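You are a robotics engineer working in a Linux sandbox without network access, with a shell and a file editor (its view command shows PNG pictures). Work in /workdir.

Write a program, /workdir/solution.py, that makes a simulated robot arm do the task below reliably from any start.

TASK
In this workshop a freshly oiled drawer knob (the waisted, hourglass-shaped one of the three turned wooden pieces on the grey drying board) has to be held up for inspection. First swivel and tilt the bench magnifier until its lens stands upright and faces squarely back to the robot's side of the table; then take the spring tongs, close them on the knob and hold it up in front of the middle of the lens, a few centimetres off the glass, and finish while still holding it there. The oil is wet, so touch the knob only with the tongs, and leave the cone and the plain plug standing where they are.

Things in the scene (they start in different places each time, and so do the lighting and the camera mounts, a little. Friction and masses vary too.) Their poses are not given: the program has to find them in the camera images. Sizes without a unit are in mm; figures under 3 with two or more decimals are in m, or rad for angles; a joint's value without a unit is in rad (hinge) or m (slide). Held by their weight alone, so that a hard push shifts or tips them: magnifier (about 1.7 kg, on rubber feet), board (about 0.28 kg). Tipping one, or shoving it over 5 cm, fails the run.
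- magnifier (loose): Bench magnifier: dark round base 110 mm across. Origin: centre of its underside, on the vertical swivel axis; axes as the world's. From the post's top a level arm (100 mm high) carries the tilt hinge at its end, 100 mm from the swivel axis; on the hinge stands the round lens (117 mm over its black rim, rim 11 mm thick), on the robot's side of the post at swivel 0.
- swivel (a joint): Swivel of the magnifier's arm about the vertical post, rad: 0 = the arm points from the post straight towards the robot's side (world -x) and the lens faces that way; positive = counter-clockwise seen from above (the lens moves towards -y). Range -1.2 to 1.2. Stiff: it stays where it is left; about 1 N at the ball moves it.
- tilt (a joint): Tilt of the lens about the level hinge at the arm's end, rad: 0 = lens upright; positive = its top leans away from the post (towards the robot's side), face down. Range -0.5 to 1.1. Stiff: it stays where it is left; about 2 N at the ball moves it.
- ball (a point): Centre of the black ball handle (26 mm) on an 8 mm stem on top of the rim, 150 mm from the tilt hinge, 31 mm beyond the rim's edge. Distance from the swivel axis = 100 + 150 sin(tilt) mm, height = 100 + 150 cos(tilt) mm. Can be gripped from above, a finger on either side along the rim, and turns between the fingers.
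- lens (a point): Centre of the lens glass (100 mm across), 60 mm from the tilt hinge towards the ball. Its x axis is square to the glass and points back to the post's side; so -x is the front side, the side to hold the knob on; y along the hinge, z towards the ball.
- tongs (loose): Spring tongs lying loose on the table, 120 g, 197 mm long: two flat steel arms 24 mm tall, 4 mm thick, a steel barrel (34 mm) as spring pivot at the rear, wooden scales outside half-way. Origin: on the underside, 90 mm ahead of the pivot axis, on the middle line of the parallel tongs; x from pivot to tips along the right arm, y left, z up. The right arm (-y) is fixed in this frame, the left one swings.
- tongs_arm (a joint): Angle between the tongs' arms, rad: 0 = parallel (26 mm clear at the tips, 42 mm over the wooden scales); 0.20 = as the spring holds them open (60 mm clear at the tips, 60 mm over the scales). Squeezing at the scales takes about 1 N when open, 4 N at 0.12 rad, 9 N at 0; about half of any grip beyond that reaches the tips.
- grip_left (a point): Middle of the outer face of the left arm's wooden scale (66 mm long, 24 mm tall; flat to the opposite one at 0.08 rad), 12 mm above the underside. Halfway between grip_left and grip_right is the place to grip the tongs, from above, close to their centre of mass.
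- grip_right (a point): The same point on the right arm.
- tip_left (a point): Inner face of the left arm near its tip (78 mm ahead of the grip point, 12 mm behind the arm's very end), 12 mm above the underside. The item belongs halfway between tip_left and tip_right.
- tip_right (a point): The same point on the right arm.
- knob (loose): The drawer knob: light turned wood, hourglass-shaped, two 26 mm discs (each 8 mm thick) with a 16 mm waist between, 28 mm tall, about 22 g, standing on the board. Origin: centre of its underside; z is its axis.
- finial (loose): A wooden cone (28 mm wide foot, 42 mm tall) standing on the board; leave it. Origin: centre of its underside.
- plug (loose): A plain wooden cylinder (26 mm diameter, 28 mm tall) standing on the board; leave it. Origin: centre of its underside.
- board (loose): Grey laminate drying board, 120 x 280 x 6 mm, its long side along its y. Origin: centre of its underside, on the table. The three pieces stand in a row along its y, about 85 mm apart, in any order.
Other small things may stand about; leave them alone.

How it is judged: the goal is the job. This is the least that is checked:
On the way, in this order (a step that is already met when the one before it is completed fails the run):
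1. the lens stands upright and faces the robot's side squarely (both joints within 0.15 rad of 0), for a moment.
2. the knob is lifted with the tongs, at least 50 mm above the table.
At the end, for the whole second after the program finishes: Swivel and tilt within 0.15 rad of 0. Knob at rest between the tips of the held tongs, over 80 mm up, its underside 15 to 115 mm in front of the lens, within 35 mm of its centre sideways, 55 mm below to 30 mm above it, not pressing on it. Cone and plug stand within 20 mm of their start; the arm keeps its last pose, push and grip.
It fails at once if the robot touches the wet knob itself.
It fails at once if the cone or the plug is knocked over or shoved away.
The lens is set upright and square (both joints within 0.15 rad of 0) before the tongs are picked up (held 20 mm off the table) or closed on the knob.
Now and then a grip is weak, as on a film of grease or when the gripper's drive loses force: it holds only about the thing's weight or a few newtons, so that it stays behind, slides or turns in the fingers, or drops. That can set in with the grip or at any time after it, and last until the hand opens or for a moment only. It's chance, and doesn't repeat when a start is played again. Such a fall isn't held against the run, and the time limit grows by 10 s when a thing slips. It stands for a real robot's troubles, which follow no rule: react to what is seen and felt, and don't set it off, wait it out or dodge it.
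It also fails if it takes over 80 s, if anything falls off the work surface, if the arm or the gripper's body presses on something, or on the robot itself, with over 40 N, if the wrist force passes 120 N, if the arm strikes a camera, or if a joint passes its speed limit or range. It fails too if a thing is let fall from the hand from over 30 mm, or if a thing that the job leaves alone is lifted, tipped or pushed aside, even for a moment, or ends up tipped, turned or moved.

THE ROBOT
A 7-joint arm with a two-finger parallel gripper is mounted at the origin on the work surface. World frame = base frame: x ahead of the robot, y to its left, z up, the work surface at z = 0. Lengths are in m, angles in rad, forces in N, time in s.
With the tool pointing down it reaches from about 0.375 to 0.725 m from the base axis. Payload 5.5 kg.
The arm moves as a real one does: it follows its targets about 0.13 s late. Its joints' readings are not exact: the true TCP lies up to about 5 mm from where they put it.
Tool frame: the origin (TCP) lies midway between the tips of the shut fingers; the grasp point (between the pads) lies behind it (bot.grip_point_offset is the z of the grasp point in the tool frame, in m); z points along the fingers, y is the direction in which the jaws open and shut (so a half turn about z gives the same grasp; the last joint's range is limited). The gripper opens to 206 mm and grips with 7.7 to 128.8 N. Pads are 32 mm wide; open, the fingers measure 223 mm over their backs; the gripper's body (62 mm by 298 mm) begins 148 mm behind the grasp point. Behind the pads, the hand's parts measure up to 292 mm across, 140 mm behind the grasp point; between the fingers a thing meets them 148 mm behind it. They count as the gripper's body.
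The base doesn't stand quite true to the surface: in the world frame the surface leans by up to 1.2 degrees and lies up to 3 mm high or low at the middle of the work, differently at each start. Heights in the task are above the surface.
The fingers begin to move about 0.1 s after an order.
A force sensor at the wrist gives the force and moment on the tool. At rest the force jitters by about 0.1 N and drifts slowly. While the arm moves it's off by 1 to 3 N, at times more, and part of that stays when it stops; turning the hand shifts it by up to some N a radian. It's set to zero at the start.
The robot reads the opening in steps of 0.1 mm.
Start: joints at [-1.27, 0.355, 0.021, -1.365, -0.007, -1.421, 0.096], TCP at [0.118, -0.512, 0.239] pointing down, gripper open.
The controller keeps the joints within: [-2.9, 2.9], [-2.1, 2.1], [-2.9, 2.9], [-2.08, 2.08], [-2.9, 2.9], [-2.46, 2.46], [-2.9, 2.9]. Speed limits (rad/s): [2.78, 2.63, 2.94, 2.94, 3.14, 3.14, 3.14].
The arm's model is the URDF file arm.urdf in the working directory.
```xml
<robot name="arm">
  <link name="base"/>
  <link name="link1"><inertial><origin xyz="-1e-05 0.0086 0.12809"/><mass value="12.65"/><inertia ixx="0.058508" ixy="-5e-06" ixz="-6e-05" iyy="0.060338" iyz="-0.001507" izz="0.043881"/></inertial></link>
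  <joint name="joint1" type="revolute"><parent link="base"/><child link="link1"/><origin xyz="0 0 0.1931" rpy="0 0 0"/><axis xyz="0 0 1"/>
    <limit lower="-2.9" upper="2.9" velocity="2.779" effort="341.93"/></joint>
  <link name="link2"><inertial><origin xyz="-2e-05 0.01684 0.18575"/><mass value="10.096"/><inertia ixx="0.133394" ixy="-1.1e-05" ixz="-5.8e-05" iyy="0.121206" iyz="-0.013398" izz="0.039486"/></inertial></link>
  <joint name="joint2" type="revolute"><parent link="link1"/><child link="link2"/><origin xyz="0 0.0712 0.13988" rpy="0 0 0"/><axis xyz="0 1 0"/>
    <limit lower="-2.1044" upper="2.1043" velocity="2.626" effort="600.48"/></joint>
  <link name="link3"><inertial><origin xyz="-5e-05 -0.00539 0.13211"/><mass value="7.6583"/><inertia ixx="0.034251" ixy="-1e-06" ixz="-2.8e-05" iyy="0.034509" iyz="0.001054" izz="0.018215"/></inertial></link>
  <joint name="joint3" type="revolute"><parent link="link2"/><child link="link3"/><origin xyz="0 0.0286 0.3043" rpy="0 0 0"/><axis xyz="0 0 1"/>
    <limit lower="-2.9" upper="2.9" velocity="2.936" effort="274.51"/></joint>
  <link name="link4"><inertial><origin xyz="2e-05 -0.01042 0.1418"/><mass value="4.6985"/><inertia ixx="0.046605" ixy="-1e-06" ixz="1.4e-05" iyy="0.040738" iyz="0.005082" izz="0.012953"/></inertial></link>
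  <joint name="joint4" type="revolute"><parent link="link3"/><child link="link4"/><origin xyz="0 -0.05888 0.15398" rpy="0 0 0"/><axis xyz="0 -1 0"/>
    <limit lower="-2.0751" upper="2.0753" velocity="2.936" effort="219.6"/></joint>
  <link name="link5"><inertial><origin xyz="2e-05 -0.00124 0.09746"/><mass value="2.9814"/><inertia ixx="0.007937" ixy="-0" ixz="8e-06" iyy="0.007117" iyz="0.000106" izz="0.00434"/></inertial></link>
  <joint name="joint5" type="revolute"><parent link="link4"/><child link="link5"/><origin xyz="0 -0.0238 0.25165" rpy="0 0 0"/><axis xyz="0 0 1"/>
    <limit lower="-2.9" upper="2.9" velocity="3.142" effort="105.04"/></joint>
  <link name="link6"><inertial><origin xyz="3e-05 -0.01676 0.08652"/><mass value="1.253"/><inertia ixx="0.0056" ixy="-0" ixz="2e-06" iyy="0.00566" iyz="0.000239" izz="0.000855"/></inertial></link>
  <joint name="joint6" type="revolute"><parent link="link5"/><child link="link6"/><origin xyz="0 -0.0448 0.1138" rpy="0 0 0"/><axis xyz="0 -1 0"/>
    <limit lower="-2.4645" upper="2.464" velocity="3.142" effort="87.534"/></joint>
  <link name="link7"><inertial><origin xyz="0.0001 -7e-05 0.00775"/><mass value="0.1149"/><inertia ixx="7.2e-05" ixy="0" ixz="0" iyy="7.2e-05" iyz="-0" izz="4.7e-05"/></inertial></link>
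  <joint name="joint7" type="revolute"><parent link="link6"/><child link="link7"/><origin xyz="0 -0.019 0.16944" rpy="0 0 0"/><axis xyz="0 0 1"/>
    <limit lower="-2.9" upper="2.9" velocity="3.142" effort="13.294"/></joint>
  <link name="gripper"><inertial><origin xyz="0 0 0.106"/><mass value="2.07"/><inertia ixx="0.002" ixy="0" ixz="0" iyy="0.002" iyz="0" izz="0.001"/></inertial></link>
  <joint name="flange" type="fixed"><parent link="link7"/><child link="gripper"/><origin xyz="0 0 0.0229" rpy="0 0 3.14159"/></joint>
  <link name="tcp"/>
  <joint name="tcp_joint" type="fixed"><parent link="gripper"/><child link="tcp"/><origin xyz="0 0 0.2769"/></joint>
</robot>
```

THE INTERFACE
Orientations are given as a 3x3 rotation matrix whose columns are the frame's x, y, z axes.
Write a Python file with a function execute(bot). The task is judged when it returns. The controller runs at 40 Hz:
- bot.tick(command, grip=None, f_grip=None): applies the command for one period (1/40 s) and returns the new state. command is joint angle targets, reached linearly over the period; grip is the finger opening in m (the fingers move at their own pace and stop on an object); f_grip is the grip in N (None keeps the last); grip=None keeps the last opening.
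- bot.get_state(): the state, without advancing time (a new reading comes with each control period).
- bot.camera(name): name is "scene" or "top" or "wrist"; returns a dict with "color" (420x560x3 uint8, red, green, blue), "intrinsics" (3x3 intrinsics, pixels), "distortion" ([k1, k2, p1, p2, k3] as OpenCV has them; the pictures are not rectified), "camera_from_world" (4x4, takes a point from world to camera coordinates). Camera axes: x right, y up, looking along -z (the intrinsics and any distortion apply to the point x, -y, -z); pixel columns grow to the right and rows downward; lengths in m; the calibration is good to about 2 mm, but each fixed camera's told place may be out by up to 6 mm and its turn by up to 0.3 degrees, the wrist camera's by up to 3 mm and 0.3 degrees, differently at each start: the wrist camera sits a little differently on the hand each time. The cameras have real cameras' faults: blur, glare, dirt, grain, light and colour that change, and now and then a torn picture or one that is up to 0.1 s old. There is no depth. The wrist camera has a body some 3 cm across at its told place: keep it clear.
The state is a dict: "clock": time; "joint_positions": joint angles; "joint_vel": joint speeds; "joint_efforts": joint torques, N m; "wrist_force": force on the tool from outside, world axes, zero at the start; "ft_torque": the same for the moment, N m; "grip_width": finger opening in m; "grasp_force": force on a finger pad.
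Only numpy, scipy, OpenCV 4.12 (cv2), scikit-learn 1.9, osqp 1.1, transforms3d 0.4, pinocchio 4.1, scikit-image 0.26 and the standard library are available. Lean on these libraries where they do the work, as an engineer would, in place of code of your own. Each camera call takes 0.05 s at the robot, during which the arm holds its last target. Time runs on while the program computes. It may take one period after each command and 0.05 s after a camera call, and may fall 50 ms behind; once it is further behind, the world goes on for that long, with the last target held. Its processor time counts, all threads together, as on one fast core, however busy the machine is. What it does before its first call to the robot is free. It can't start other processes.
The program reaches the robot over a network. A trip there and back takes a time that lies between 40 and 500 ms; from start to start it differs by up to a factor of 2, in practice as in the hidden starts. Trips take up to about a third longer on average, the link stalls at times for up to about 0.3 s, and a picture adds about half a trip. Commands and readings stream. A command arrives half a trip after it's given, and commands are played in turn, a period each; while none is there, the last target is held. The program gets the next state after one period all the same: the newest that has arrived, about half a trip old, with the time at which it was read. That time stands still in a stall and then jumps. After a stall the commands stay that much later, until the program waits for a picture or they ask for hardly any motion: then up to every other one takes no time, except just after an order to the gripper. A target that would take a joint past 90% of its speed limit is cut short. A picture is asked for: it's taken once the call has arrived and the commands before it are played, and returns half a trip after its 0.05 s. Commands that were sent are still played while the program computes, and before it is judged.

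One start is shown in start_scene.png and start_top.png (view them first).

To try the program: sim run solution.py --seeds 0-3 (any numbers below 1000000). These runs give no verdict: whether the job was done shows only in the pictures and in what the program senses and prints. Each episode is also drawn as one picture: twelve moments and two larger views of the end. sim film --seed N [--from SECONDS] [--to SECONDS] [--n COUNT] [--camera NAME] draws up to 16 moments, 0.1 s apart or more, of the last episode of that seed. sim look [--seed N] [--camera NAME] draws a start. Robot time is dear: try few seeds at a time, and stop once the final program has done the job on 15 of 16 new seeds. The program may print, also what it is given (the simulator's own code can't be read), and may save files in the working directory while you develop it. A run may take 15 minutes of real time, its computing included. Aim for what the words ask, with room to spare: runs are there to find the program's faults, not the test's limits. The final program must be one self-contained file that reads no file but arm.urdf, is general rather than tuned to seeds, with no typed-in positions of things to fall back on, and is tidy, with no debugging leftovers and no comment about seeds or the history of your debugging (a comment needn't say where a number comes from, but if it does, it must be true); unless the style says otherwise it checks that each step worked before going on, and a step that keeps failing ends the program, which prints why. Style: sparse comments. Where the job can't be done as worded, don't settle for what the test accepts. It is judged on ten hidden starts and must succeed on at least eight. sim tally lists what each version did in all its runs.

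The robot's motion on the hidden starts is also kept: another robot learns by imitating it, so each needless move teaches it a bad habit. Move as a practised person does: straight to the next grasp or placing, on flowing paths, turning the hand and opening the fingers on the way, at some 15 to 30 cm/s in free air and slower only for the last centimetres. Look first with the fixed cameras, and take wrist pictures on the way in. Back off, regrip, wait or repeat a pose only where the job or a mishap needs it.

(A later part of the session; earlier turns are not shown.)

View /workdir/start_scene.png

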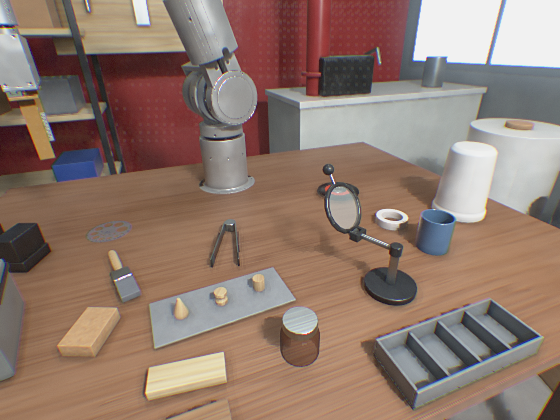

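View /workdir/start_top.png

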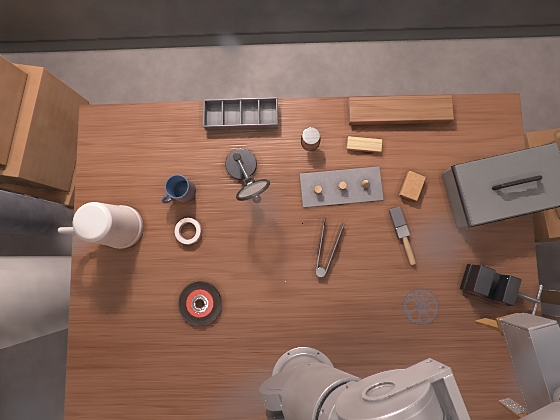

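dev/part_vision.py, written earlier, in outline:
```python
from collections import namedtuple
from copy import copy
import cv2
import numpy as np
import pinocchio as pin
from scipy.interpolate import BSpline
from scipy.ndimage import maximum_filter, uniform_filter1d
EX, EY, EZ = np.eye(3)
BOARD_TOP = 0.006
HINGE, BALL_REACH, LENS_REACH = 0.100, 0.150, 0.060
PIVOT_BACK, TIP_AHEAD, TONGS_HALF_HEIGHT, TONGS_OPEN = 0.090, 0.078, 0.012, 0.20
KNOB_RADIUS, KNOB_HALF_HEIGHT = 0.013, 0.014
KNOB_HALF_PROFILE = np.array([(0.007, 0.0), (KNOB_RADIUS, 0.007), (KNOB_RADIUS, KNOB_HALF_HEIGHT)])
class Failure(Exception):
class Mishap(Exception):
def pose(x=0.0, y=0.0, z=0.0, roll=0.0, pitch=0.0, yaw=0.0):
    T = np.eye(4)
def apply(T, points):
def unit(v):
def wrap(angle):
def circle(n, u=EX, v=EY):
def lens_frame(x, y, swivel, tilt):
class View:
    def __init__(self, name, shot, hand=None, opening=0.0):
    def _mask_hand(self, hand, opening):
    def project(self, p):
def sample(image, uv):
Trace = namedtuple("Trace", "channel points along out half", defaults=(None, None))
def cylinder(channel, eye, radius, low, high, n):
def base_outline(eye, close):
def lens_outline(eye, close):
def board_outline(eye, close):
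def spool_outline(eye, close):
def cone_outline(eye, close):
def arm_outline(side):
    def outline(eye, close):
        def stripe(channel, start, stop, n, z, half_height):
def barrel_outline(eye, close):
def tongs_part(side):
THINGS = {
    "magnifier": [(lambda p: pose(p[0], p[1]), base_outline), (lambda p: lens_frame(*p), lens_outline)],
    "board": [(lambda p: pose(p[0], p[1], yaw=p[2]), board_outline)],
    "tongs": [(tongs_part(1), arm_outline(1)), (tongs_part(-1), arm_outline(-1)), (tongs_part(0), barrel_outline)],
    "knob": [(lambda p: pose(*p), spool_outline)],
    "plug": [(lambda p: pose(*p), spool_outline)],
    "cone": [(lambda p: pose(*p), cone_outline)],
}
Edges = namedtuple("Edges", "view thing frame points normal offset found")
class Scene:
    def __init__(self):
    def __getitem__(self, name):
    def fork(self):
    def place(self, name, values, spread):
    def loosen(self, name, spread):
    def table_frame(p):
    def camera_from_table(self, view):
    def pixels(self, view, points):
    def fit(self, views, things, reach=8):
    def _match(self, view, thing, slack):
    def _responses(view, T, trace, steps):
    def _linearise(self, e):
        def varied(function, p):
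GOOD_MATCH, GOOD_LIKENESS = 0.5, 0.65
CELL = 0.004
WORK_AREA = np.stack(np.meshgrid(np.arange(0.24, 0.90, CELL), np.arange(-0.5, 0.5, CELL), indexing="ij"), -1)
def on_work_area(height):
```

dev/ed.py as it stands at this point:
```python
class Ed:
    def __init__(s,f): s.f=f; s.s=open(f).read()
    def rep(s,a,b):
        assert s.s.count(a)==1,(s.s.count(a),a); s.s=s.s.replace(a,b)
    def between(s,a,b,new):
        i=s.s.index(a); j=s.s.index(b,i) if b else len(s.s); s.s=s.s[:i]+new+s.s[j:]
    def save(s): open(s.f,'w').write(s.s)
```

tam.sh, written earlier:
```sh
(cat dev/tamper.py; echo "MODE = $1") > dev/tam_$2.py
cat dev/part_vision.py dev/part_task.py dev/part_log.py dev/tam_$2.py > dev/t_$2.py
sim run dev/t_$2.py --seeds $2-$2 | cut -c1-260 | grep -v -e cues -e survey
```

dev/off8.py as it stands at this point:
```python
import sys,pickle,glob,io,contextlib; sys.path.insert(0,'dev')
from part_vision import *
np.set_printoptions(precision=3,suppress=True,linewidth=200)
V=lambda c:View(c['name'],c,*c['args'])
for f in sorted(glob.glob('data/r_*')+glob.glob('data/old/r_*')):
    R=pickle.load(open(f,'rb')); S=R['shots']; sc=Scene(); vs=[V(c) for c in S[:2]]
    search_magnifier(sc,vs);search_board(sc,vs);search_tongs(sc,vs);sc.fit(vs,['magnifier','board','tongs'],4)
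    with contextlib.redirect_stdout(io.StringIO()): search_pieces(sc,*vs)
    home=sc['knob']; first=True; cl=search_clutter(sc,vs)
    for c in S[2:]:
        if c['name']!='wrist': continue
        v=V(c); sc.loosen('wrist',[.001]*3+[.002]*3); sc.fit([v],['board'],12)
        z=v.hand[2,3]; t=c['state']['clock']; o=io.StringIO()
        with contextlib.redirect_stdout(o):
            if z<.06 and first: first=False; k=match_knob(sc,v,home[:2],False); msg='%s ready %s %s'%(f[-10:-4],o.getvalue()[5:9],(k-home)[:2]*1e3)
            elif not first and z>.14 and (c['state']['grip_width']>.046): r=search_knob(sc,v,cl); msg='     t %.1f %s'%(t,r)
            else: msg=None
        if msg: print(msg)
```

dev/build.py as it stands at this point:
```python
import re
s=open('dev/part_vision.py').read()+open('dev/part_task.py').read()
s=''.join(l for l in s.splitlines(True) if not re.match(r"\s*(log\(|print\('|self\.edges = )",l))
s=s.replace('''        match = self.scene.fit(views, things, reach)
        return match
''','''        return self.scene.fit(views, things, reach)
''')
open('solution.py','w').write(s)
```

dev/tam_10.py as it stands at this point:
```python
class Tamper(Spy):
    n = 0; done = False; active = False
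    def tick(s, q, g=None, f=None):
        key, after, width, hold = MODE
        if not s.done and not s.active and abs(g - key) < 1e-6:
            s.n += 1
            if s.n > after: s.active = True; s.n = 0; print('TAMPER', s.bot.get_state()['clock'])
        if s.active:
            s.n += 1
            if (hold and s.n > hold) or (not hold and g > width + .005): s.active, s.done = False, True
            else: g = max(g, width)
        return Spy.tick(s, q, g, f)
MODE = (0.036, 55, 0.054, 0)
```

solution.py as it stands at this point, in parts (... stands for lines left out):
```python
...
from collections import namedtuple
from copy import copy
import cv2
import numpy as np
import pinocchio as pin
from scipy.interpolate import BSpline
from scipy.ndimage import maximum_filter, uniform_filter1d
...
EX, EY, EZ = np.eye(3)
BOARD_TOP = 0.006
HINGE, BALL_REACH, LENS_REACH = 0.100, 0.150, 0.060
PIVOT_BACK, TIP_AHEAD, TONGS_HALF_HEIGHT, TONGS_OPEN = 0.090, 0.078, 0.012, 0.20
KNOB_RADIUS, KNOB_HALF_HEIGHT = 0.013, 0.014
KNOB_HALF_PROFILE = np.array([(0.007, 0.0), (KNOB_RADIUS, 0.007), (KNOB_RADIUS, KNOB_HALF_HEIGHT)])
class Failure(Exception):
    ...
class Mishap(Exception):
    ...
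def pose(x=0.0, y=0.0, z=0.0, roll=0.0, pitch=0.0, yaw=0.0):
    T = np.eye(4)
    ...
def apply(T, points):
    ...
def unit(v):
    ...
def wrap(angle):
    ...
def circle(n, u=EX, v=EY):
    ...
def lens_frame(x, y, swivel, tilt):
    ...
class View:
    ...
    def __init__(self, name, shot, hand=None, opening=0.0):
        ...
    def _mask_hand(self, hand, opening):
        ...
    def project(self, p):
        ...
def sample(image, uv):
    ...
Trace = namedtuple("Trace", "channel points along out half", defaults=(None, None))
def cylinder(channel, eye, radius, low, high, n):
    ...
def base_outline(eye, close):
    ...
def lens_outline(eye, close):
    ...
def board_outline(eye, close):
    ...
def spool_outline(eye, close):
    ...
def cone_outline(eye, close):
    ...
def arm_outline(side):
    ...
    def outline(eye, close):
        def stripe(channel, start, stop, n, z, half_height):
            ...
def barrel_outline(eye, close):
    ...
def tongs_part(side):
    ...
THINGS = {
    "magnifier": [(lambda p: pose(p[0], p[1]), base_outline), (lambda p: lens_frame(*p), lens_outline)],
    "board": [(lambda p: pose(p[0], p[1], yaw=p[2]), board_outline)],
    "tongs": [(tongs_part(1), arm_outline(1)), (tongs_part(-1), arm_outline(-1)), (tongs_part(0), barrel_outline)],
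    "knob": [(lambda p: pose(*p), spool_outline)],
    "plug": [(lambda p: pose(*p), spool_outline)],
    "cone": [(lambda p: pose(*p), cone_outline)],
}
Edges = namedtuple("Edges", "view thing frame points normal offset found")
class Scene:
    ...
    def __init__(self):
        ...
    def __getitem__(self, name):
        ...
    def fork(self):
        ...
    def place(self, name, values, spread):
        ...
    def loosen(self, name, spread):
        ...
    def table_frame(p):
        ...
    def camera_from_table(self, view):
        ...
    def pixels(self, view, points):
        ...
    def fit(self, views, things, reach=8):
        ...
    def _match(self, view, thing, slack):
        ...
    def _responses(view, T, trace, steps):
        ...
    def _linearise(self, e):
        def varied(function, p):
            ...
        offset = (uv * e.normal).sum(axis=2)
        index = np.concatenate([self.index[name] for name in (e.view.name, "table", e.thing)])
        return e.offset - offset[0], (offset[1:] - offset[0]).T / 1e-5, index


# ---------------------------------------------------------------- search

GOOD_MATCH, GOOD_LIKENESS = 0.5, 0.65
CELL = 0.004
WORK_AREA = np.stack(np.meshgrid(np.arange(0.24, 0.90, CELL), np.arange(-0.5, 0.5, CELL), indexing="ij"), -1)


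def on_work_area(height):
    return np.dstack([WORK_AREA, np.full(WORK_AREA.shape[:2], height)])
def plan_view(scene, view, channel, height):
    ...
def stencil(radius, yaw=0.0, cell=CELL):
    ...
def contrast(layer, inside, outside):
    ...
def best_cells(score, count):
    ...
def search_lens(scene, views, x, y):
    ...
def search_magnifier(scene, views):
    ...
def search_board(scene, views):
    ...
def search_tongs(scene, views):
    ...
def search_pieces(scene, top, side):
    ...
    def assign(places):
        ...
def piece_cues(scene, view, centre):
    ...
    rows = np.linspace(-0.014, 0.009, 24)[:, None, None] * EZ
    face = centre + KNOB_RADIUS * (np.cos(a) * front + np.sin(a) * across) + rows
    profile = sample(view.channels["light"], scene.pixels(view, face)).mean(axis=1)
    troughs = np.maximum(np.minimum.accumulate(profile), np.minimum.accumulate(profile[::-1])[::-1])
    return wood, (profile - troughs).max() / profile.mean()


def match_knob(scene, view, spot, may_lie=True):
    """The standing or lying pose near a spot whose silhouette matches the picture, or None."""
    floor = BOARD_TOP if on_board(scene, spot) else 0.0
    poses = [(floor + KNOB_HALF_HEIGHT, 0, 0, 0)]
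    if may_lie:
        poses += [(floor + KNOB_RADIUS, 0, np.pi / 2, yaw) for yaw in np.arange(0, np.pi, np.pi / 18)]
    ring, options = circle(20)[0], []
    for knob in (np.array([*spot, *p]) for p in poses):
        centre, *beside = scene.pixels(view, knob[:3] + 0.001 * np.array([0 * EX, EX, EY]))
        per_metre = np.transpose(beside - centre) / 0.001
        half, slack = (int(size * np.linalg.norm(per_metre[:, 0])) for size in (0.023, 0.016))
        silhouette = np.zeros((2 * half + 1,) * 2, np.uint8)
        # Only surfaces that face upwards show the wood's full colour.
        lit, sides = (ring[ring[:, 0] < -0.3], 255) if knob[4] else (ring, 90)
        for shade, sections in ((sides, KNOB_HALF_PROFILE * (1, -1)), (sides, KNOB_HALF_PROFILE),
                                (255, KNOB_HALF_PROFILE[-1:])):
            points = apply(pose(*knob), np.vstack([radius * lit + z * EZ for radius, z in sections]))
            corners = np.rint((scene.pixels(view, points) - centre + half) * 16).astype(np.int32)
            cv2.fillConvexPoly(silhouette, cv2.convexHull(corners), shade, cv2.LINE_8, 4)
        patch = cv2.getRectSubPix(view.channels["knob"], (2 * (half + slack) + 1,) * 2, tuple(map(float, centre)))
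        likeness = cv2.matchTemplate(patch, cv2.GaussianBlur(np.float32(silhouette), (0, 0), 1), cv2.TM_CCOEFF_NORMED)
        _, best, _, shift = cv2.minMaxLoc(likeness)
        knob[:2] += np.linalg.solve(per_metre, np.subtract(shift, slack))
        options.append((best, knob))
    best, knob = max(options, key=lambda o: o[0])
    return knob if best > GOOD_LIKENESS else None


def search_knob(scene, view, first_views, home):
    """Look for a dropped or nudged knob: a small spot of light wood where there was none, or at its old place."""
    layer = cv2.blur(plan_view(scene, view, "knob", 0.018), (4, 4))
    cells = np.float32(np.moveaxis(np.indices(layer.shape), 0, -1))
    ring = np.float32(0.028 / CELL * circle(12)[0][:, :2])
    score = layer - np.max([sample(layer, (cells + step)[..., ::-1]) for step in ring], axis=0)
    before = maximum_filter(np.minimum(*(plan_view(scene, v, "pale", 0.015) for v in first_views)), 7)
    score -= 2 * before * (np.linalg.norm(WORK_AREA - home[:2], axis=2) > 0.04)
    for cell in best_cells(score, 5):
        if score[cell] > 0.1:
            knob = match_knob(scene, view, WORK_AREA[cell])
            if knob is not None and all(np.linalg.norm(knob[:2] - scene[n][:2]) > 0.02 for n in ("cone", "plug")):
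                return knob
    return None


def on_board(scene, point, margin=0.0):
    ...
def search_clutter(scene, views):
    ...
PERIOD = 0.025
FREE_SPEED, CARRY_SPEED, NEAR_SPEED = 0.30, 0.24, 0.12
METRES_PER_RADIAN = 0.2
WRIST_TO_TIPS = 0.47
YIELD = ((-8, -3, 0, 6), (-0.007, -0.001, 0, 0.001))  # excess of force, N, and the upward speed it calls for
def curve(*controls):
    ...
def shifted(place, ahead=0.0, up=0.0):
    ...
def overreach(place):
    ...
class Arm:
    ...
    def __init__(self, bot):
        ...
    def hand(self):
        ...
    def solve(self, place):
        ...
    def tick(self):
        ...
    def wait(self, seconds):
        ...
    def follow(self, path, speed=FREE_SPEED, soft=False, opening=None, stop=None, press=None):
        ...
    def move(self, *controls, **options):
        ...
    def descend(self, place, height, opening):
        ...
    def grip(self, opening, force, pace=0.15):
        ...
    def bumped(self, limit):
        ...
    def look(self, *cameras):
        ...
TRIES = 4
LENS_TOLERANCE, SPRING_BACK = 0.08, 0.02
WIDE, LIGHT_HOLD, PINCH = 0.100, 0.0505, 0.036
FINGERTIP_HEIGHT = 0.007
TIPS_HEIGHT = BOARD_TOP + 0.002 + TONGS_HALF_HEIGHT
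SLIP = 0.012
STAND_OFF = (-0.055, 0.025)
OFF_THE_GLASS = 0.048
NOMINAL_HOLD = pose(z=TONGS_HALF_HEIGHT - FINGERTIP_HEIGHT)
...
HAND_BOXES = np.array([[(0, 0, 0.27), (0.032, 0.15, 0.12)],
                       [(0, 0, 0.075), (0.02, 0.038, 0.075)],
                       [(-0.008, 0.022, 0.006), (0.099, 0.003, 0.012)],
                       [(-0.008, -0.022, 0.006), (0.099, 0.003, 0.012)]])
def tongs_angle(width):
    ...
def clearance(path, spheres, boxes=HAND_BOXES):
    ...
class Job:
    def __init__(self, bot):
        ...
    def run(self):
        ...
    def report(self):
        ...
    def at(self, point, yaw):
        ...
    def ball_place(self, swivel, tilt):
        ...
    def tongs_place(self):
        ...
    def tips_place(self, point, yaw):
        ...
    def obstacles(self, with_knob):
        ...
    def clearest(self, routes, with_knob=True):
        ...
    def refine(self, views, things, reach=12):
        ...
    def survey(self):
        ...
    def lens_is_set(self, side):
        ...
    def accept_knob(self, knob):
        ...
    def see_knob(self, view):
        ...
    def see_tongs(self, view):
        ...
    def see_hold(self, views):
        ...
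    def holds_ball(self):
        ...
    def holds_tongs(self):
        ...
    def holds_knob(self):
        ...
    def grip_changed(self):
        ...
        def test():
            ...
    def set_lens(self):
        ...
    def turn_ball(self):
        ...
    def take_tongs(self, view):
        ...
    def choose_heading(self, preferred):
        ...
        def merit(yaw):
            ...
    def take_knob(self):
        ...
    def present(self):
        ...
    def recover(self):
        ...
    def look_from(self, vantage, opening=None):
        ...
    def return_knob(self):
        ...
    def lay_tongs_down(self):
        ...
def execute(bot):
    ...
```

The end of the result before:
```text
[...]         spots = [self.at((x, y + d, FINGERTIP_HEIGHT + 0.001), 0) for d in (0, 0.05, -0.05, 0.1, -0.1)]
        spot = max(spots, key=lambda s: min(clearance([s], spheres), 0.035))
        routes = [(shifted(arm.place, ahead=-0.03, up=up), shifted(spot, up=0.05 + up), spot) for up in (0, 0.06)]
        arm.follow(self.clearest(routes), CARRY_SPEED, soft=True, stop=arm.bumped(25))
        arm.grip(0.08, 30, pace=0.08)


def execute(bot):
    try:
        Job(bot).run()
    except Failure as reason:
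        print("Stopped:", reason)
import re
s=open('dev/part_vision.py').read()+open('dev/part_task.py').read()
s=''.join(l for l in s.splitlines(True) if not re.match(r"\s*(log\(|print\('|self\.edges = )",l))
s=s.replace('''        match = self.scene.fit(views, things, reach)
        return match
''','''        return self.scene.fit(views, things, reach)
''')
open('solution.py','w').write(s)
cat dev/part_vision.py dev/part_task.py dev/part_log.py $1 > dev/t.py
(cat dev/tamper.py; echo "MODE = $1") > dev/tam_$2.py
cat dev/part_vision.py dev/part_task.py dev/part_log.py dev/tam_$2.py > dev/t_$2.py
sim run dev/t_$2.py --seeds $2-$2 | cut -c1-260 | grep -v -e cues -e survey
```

```bash
cd /workdir; cat > dev/off9.py <<'E'
import sys,pickle,glob,io,contextlib; sys.path.insert(0,'dev')
from part_vision import *
np.set_printoptions(precision=3,suppress=True,linewidth=200)
V=lambda c:View(c['name'],c,*c['args'])
f=[f for f in glob.glob('data/r_*')+glob.glob('data/old/r_*') if '039353' in f][0]
R=pickle.load(open(f,'rb')); S=R['shots']; sc=Scene(); vs=[V(c) for c in S[:2]]
search_magnifier(sc,vs);search_board(sc,vs);search_tongs(sc,vs);sc.fit(vs,['magnifier','board','tongs'],4)
search_pieces(sc,*vs); cl=search_clutter(sc,vs); print(cl)
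for c in S[2:]:
    if c['name']=='wrist' and abs(c['state']['clock']-22.8)<.2:
        v=V(c); sc.fit([v],['board'],12); k=search_knob(sc,v,cl); print(k)
        im=c['color'].copy(); u=sc.pixels(v,k[:3]); cv2.circle(im,tuple(map(int,u)),30,(255,0,0),1)
        ch=np.uint8(np.clip(v.channels['knob']*400,0,255))
        cv2.imwrite('data/show.png',np.hstack([im[...,::-1],cv2.cvtColor(ch,8),S[0]['color'][...,::-1]]))
E
python3 dev/off9.py
```

View /workdir/data/show.png

```text
cues [0.045 0.304 0.342] [0.002 0.    0.195]
[[ 0.24  -0.392]
 [ 0.24   0.34 ]
 [ 0.24   0.352]
 [ 0.24   0.364]
 [ 0.252  0.364]
 [ 0.264  0.364]
 [ 0.288  0.4  ]
 [ 0.396 -0.392]
 [ 0.408 -0.38 ]
 [ 0.42  -0.38 ]
 [ 0.432 -0.38 ]
 [ 0.48  -0.368]
 [ 0.48  -0.356]
 [ 0.48   0.352]
 [ 0.48   0.364]
 [ 0.48   0.376]
 [ 0.48   0.388]
 [ 0.48   0.4  ]
 [ 0.48   0.412]
 [ 0.492 -0.368]
 [ 0.492 -0.356]
 [ 0.492 -0.344]
 [ 0.492  0.34 ]
 [ 0.492  0.352]
 [ 0.492  0.4  ]
 [ 0.492  0.412]
 [ 0.504 -0.368]
 [ 0.504 -0.356]
 [ 0.504 -0.344]
 [ 0.504  0.34 ]
 [ 0.504  0.352]
 [ 0.504  0.412]
 [ 0.504  0.424]
 [ 0.516 -0.368]
 [ 0.516 -0.356]
 [ 0.516 -0.344]
 [ 0.516  0.34 ]
 [ 0.516  0.352]
 [ 0.516  0.412]
 [ 0.516  0.424]
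 [ 0.528 -0.368]
 [ 0.528 -0.356]
 [ 0.528 -0.344]
 [ 0.528  0.34 ]
 [ 0.528  0.352]
 [ 0.528  0.412]
 [ 0.54  -0.368]
 [ 0.54  -0.356]
 [ 0.54  -0.344]
 [ 0.54  -0.332]
 [ 0.54   0.34 ]
 [ 0.54   0.352]
 [ 0.54   0.364]
 [ 0.54   0.4  ]
 [ 0.552 -0.356]
 [ 0.552 -0.344]
 [ 0.552 -0.332]
 [ 0.552  0.352]
 [ 0.552  0.364]
 [ 0.552  0.376]
 [ 0.552  0.388]
 [ 0.564 -0.356]
 [ 0.564 -0.344]
 [ 0.564 -0.332]
 [ 0.576 -0.356]
 [ 0.576 -0.344]
 [ 0.576 -0.332]
 [ 0.576  0.46 ]
 [ 0.588  0.448]
 [ 0.588  0.46 ]
 [ 0.588  0.472]
 [ 0.6    0.448]
 [ 0.6    0.46 ]
 [ 0.6    0.472]
 [ 0.612  0.436]
 [ 0.612  0.448]
 [ 0.612  0.46 ]
 [ 0.612  0.472]
 [ 0.612  0.484]
 [ 0.612  0.496]
 [ 0.624  0.424]
 [ 0.624  0.436]
 [ 0.624  0.448]
 [ 0.624  0.46 ]
 [ 0.624  0.472]
 [ 0.624  0.484]
 [ 0.624  0.496]
 [ 0.636  0.424]
 [ 0.636  0.436]
 [ 0.636  0.448]
 [ 0.636  0.46 ]
 [ 0.636  0.472]
 [ 0.636  0.484]
 [ 0.636  0.496]
 [ 0.648  0.424]
 [ 0.648  0.436]
 [ 0.648  0.448]
 [ 0.648  0.46 ]
 [ 0.648  0.472]
 [ 0.648  0.484]
 [ 0.648  0.496]
 [ 0.66   0.436]
 [ 0.66   0.448]
 [ 0.66   0.46 ]
 [ 0.66   0.472]
 [ 0.66   0.484]
 [ 0.66   0.496]
 [ 0.672  0.448]
 [ 0.672  0.46 ]
 [ 0.672  0.472]
 [ 0.768 -0.284]
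 [ 0.768 -0.272]
 [ 0.78  -0.284]
 [ 0.78  -0.272]
 [ 0.78  -0.26 ]
 [ 0.78  -0.248]
 [ 0.78  -0.236]
 [ 0.78  -0.224]
 [ 0.78  -0.212]
 [ 0.78  -0.2  ]
 [ 0.78  -0.188]
 [ 0.792 -0.284]
 [ 0.792 -0.272]
 [ 0.792 -0.26 ]
 [ 0.792 -0.248]
 [ 0.792 -0.236]
 [ 0.792 -0.224]
 [ 0.792 -0.212]
 [ 0.792 -0.2  ]
 [ 0.792 -0.188]
 [ 0.792 -0.176]
 [ 0.804 -0.284]
 [ 0.804 -0.272]
 [ 0.804 -0.26 ]
 [ 0.804 -0.248]
 [ 0.804 -0.236]
 [ 0.804 -0.224]
 [ 0.804 -0.212]
 [ 0.804 -0.2  ]
 [ 0.804 -0.188]
 [ 0.804 -0.176]
 [ 0.816 -0.224]
 [ 0.816 -0.212]
 [ 0.816 -0.2  ]
 [ 0.816 -0.188]
 [ 0.816 -0.176]
 [ 0.876  0.076]
 [ 0.876  0.088]
 [ 0.876  0.1  ]
 [ 0.876  0.112]
 [ 0.876  0.124]
 [ 0.876  0.136]
 [ 0.876  0.148]
 [ 0.876  0.16 ]
 [ 0.876  0.172]
 [ 0.876  0.184]
 [ 0.876  0.196]
 [ 0.876  0.208]
 [ 0.876  0.22 ]
 [ 0.876  0.232]
 [ 0.876  0.244]
 [ 0.876  0.256]
 [ 0.876  0.268]
 [ 0.876  0.28 ]
 [ 0.876  0.292]
 [ 0.876  0.304]
 [ 0.876  0.316]
 [ 0.876  0.328]
 [ 0.888  0.076]
 [ 0.888  0.088]
 [ 0.888  0.1  ]
 [ 0.888  0.112]
 [ 0.888  0.124]
 [ 0.888  0.136]
 [ 0.888  0.148]
 [ 0.888  0.16 ]
 [ 0.888  0.172]
 [ 0.888  0.184]
 [ 0.888  0.196]
 [ 0.888  0.208]
 [ 0.888  0.22 ]
 [ 0.888  0.232]
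 [ 0.888  0.244]
 [ 0.888  0.256]
 [ 0.888  0.268]
 [ 0.888  0.28 ]
 [ 0.888  0.292]
 [ 0.888  0.304]
 [ 0.888  0.316]
 [ 0.888  0.328]]
knob scores [np.float32(0.1538387), np.float32(0.14988092), np.float32(0.08404881), np.float32(0.06846513)]
knob 0.7463310956954956 [ 0.573 -0.375  0.013  0.     1.571  0.175]
[ 0.573 -0.375  0.013  0.     1.571  0.175]
```

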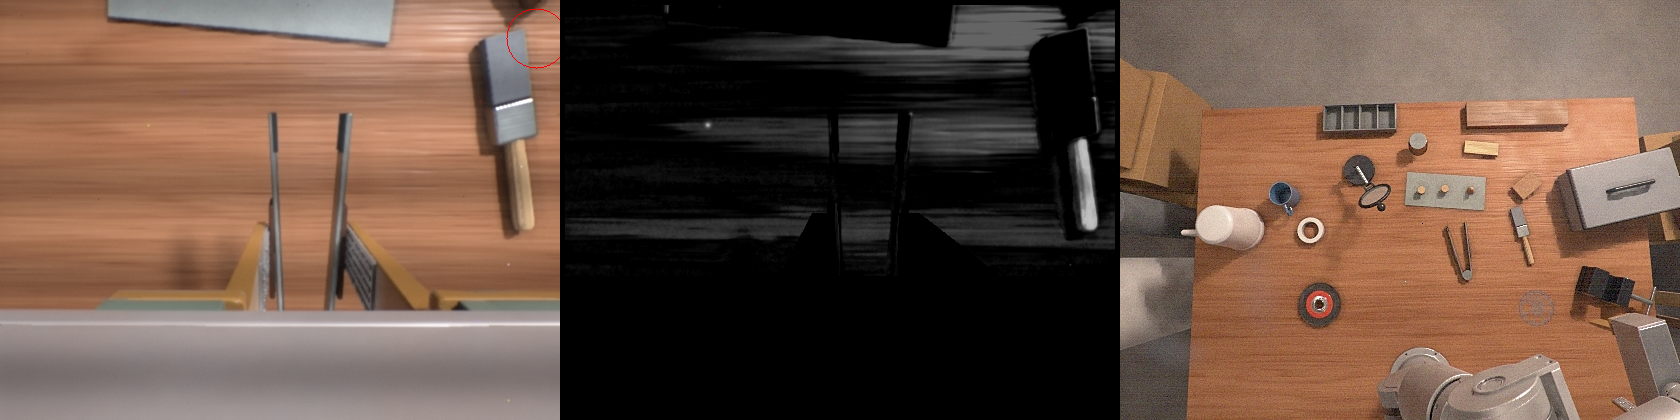

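```bash
cd /workdir; sed -i "s/msg='     t %.1f %s'%(t,r)/msg='     t %.1f %s   %s'%(t,r,' | '.join(l.replace('np.float32','')[:60] for l in o.getvalue().splitlines()))/" dev/off8.py; python3 dev/off8.py | cut -c1-250
```

```text
001912 ready 0.98 [ 2.736 -1.735]
     t 20.5 None   knob scores [(0.12793252), (0.049290836), (0.03635563), (0.0 | knob 0.5801181197166443 [ 0.422 -0.355  0.013  0.     1.571 
     t 24.4 None   knob scores [(0.05016841), (0.045097172), (0.0433414), (0.04
     t 26.4 [ 0.664 -0.017  0.02   0.     0.     0.   ]   knob scores [(0.4612731), (0.35731867), (0.20405918), (0.192 | knob 0.9789109230041504 [ 0.664 -0.017  0.02   0.     0.    
002605 ready 0.98 [0.652 1.395]
003159 ready 0.98 [0. 0.]
006487 ready 0.98 [ 0.78  -1.293]
010246 ready 0.98 [ 0.715 -0.609]
     t 21.2 [0.545 0.201 0.014 0.    0.    0.   ]   knob scores [(0.3161188), (0.072105266), (0.06335169), (0.03 | knob 0.909753143787384 [0.545 0.201 0.014 0.    0.    0.   ]
     t 25.1 [0.546 0.201 0.014 0.    0.    0.   ]   knob scores [(0.16007547), (0.13935909), (0.077979095), (0.0 | knob 0.8523484468460083 [0.546 0.201 0.014 0.    0.    0.   
010726 ready 0.93 [1.272 0.15 ]
015950 ready 0.98 [ 0.07  -0.684]
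016363 ready 0.98 [0.136 1.377]
016633 ready 0.97 [1.298 1.399]
016842 ready 0.98 [1.933 0.222]
021638 ready 0.98 [1.879 0.407]
022001 ready 0.98 [1.928 0.706]
024804 ready 0.97 [0. 0.]
     t 19.1 [ 0.656 -0.19   0.02   0.     0.     0.   ]   knob scores [(0.42800733), (0.37856564), (0.3290962), (0.210 | knob 0.9607642889022827 [ 0.656 -0.19   0.02   0.     0.    
     t 28.1 None   knob scores [(0.042041853), (0.026401535), (0.025111642), (0
     t 32.1 [ 0.655 -0.189  0.02   0.     0.     0.   ]   knob scores [(0.38736677), (0.37834355), (0.30175197), (0.06 | knob 0.9520424008369446 [ 0.655 -0.189  0.02   0.     0.    
026259 ready 0.98 [ 0.912 -1.231]
029067 ready 0.98 [ 0.066 -0.69 ]
033059 ready 0.98 [-0.514 -1.43 ]
033895 ready 0.98 [4.629 1.007]
     t 18.0 [0.568 0.006 0.014 0.    0.    0.   ]   knob scores [(0.47417802), (0.06411825), (0.06353676), (0.04 | knob 0.9694780707359314 [0.568 0.006 0.014 0.    0.    0.   
039353 ready 0.98 [ 0.718 -0.617]
     t 22.8 [ 0.573 -0.373  0.013  0.     1.571  0.349]   knob scores [(0.15456907), (0.15171054), (0.07597414), (0.07 | knob 0.756155252456665 [ 0.573 -0.373  0.013  0.     1.571  
     t 26.6 [ 0.647 -0.015  0.02   0.     0.     0.   ]   knob scores [(0.47188365), (0.46257663), (0.2627659), (0.102 | knob 0.9786747694015503 [ 0.648 -0.097  0.02   0.     0.     | knob 0.9746635556221008 [ 0.647 -0.015  0.02   0.     0.    
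008111 ready 0.97 [3.916 0.528]
     t 16.3 None   knob scores [(0.047066994), (0.04442589), (0.040443733), (0.
     t 20.2 [ 0.655 -0.003  0.02   0.     0.     0.   ]   knob scores [(0.51192415), (0.4091697), (0.16331035), (0.103 | knob 0.9763343930244446 [ 0.655 -0.003  0.02   0.     0.
```

```bash
cd /workdir; python3 - <<'E'
import sys; sys.path.insert(0,'dev')
from ed import Ed
e=Ed('dev/part_vision.py')
e.rep("GOOD_MATCH, GOOD_LIKENESS = 0.5, 0.65","GOOD_MATCH, GOOD_LIKENESS, CLOSE_LIKENESS = 0.5, 0.65, 0.8")
e.rep("def match_knob(scene, view, spot, may_lie=True):","def match_knob(scene, view, spot, may_lie=True, likeness=GOOD_LIKENESS):")
e.rep("return knob if best > GOOD_LIKENESS else None","return knob if best > likeness else None")
e.rep("match_knob(scene, view, WORK_AREA[cell]) if","match_knob(scene, view, WORK_AREA[cell], likeness=CLOSE_LIKENESS) if")
e.save()
E
python3 dev/off8.py | cut -c1-70 | grep ' t '; python3 dev/build.py; awk 'length>120' solution.py; grep -n "print(\|log(\|edges =" solution.py; python3 -m pyflakes solution.py 2>&1 | head; sim run solution.py --seeds 406-406; sh dev/tam.sh "(0.036, 55, 0.054, 0)" 10 | tail -20
```

```text
     t 20.5 None   knob scores [(0.12793252), (0.049290836), (0.036355
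     t 24.4 None   knob scores [(0.05016841), (0.045097172), (0.043341
     t 26.4 [ 0.664 -0.017  0.02   0.     0.     0.   ]   knob scores 
     t 21.2 [0.545 0.201 0.014 0.    0.    0.   ]   knob scores [(0.31
     t 25.1 [0.546 0.201 0.014 0.    0.    0.   ]   knob scores [(0.16
     t 19.1 [ 0.656 -0.19   0.02   0.     0.     0.   ]   knob scores 
     t 28.1 None   knob scores [(0.042041853), (0.026401535), (0.02511
     t 32.1 [ 0.655 -0.189  0.02   0.     0.     0.   ]   knob scores 
     t 18.0 [0.568 0.006 0.014 0.    0.    0.   ]   knob scores [(0.47
     t 22.8 None   knob scores [(0.15456907), (0.15171054), (0.0759741
     t 26.6 [ 0.647 -0.015  0.02   0.     0.     0.   ]   knob scores 
     t 16.3 None   knob scores [(0.047066994), (0.04442589), (0.040443
     t 20.2 [ 0.655 -0.003  0.02   0.     0.     0.   ]   knob scores 
246:            edges = [e for view in views for thing in things for e in self._match(view, thing, slack)]
284:        edges = []
729:                print("Mishap:", mishap)
740:        print(f"Done: swivel {swivel:+.2f}, tilt {tilt:+.2f}; knob held {-x:.0f} mm in front of the lens, "
1060:        print("Stopped:", reason)
seed 406: ran (19.53 s, 0.3 s of it while the program computed)
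  peaks (forces smoothed over 0.04 s; joint_speed as a share of its limit): {'wrist_N': 13.77, 'joint_speed': 0.34}
  printed:
    Done: swivel +0.02, tilt +0.01; knob held 49 mm in front of the lens, -1 mm to the side, -3 mm above its centre
seed 406 drawn, picture: /workdir/pics/film_88_406.png
1 run
    knob 0.9548987746238708 [ 0.6524 -0.1032  0.02    0.      0.      0.    ]
    gaps [0.015 0.015 0.015]
    26.04 refine {'board': 0.97} 
    knob scores [np.float32(0.4626128), np.float32(0.38211018), np.float32(0.25744447), np.float32(0.21452844)]
    knob 0.9619287252426147 [ 0.6572 -0.1934  0.02    0.      0.      0.    ]
    knob 0.9394420981407166 [ 0.6545 -0.1015  0.02    0.      0.      0.    ]
    knob 0.9506839513778687 [0.5574 0.2045 0.014  0.     0.     0.    ]
    28.19 refine {'tongs': 1.0, 'board': 1.0} tongs[0.4402 0.0077 0.0113 0.     0.0046 0.0205 0.2027] 
    heading 1.3322676295501878e-15 (np.float64(0.02987869404285949), np.float64(0.07957082924887088))
    gaps [0.015 0.015 0.015 0.015]
    31.89 refine {'board': 0.0} 
    knob 0.914286196231842 [0.5568 0.2066 0.014  0.     0.     0.    ]
    31.98 held 0 [-0.0028  0.0048  0.0009] {'tongs': 0.78} tongs[ 0.4217  0.2071  0.0461 -0.0112 -0.0096  0.0277  0.0896] 
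    heading 1.3322676295501878e-15 (np.float64(0.03), np.float64(0.08064562252278992))
    gaps [0.015 0.015 0.015 0.015]
    35.58 held 0 [-0.0008  0.      0.0001] {'tongs': 0.7} tongs[ 0.5141  0.1883  0.1603 -0.0074  0.0059 -0.0007 -0.007 ] 
    Done: swivel +0.00, tilt +0.02; knob held 49 mm in front of the lens, +0 mm to the side, +0 mm above its centre
    data/r_010246.pkl
seed 10 drawn, picture: /workdir/pics/film_89_10.png
1 run
```

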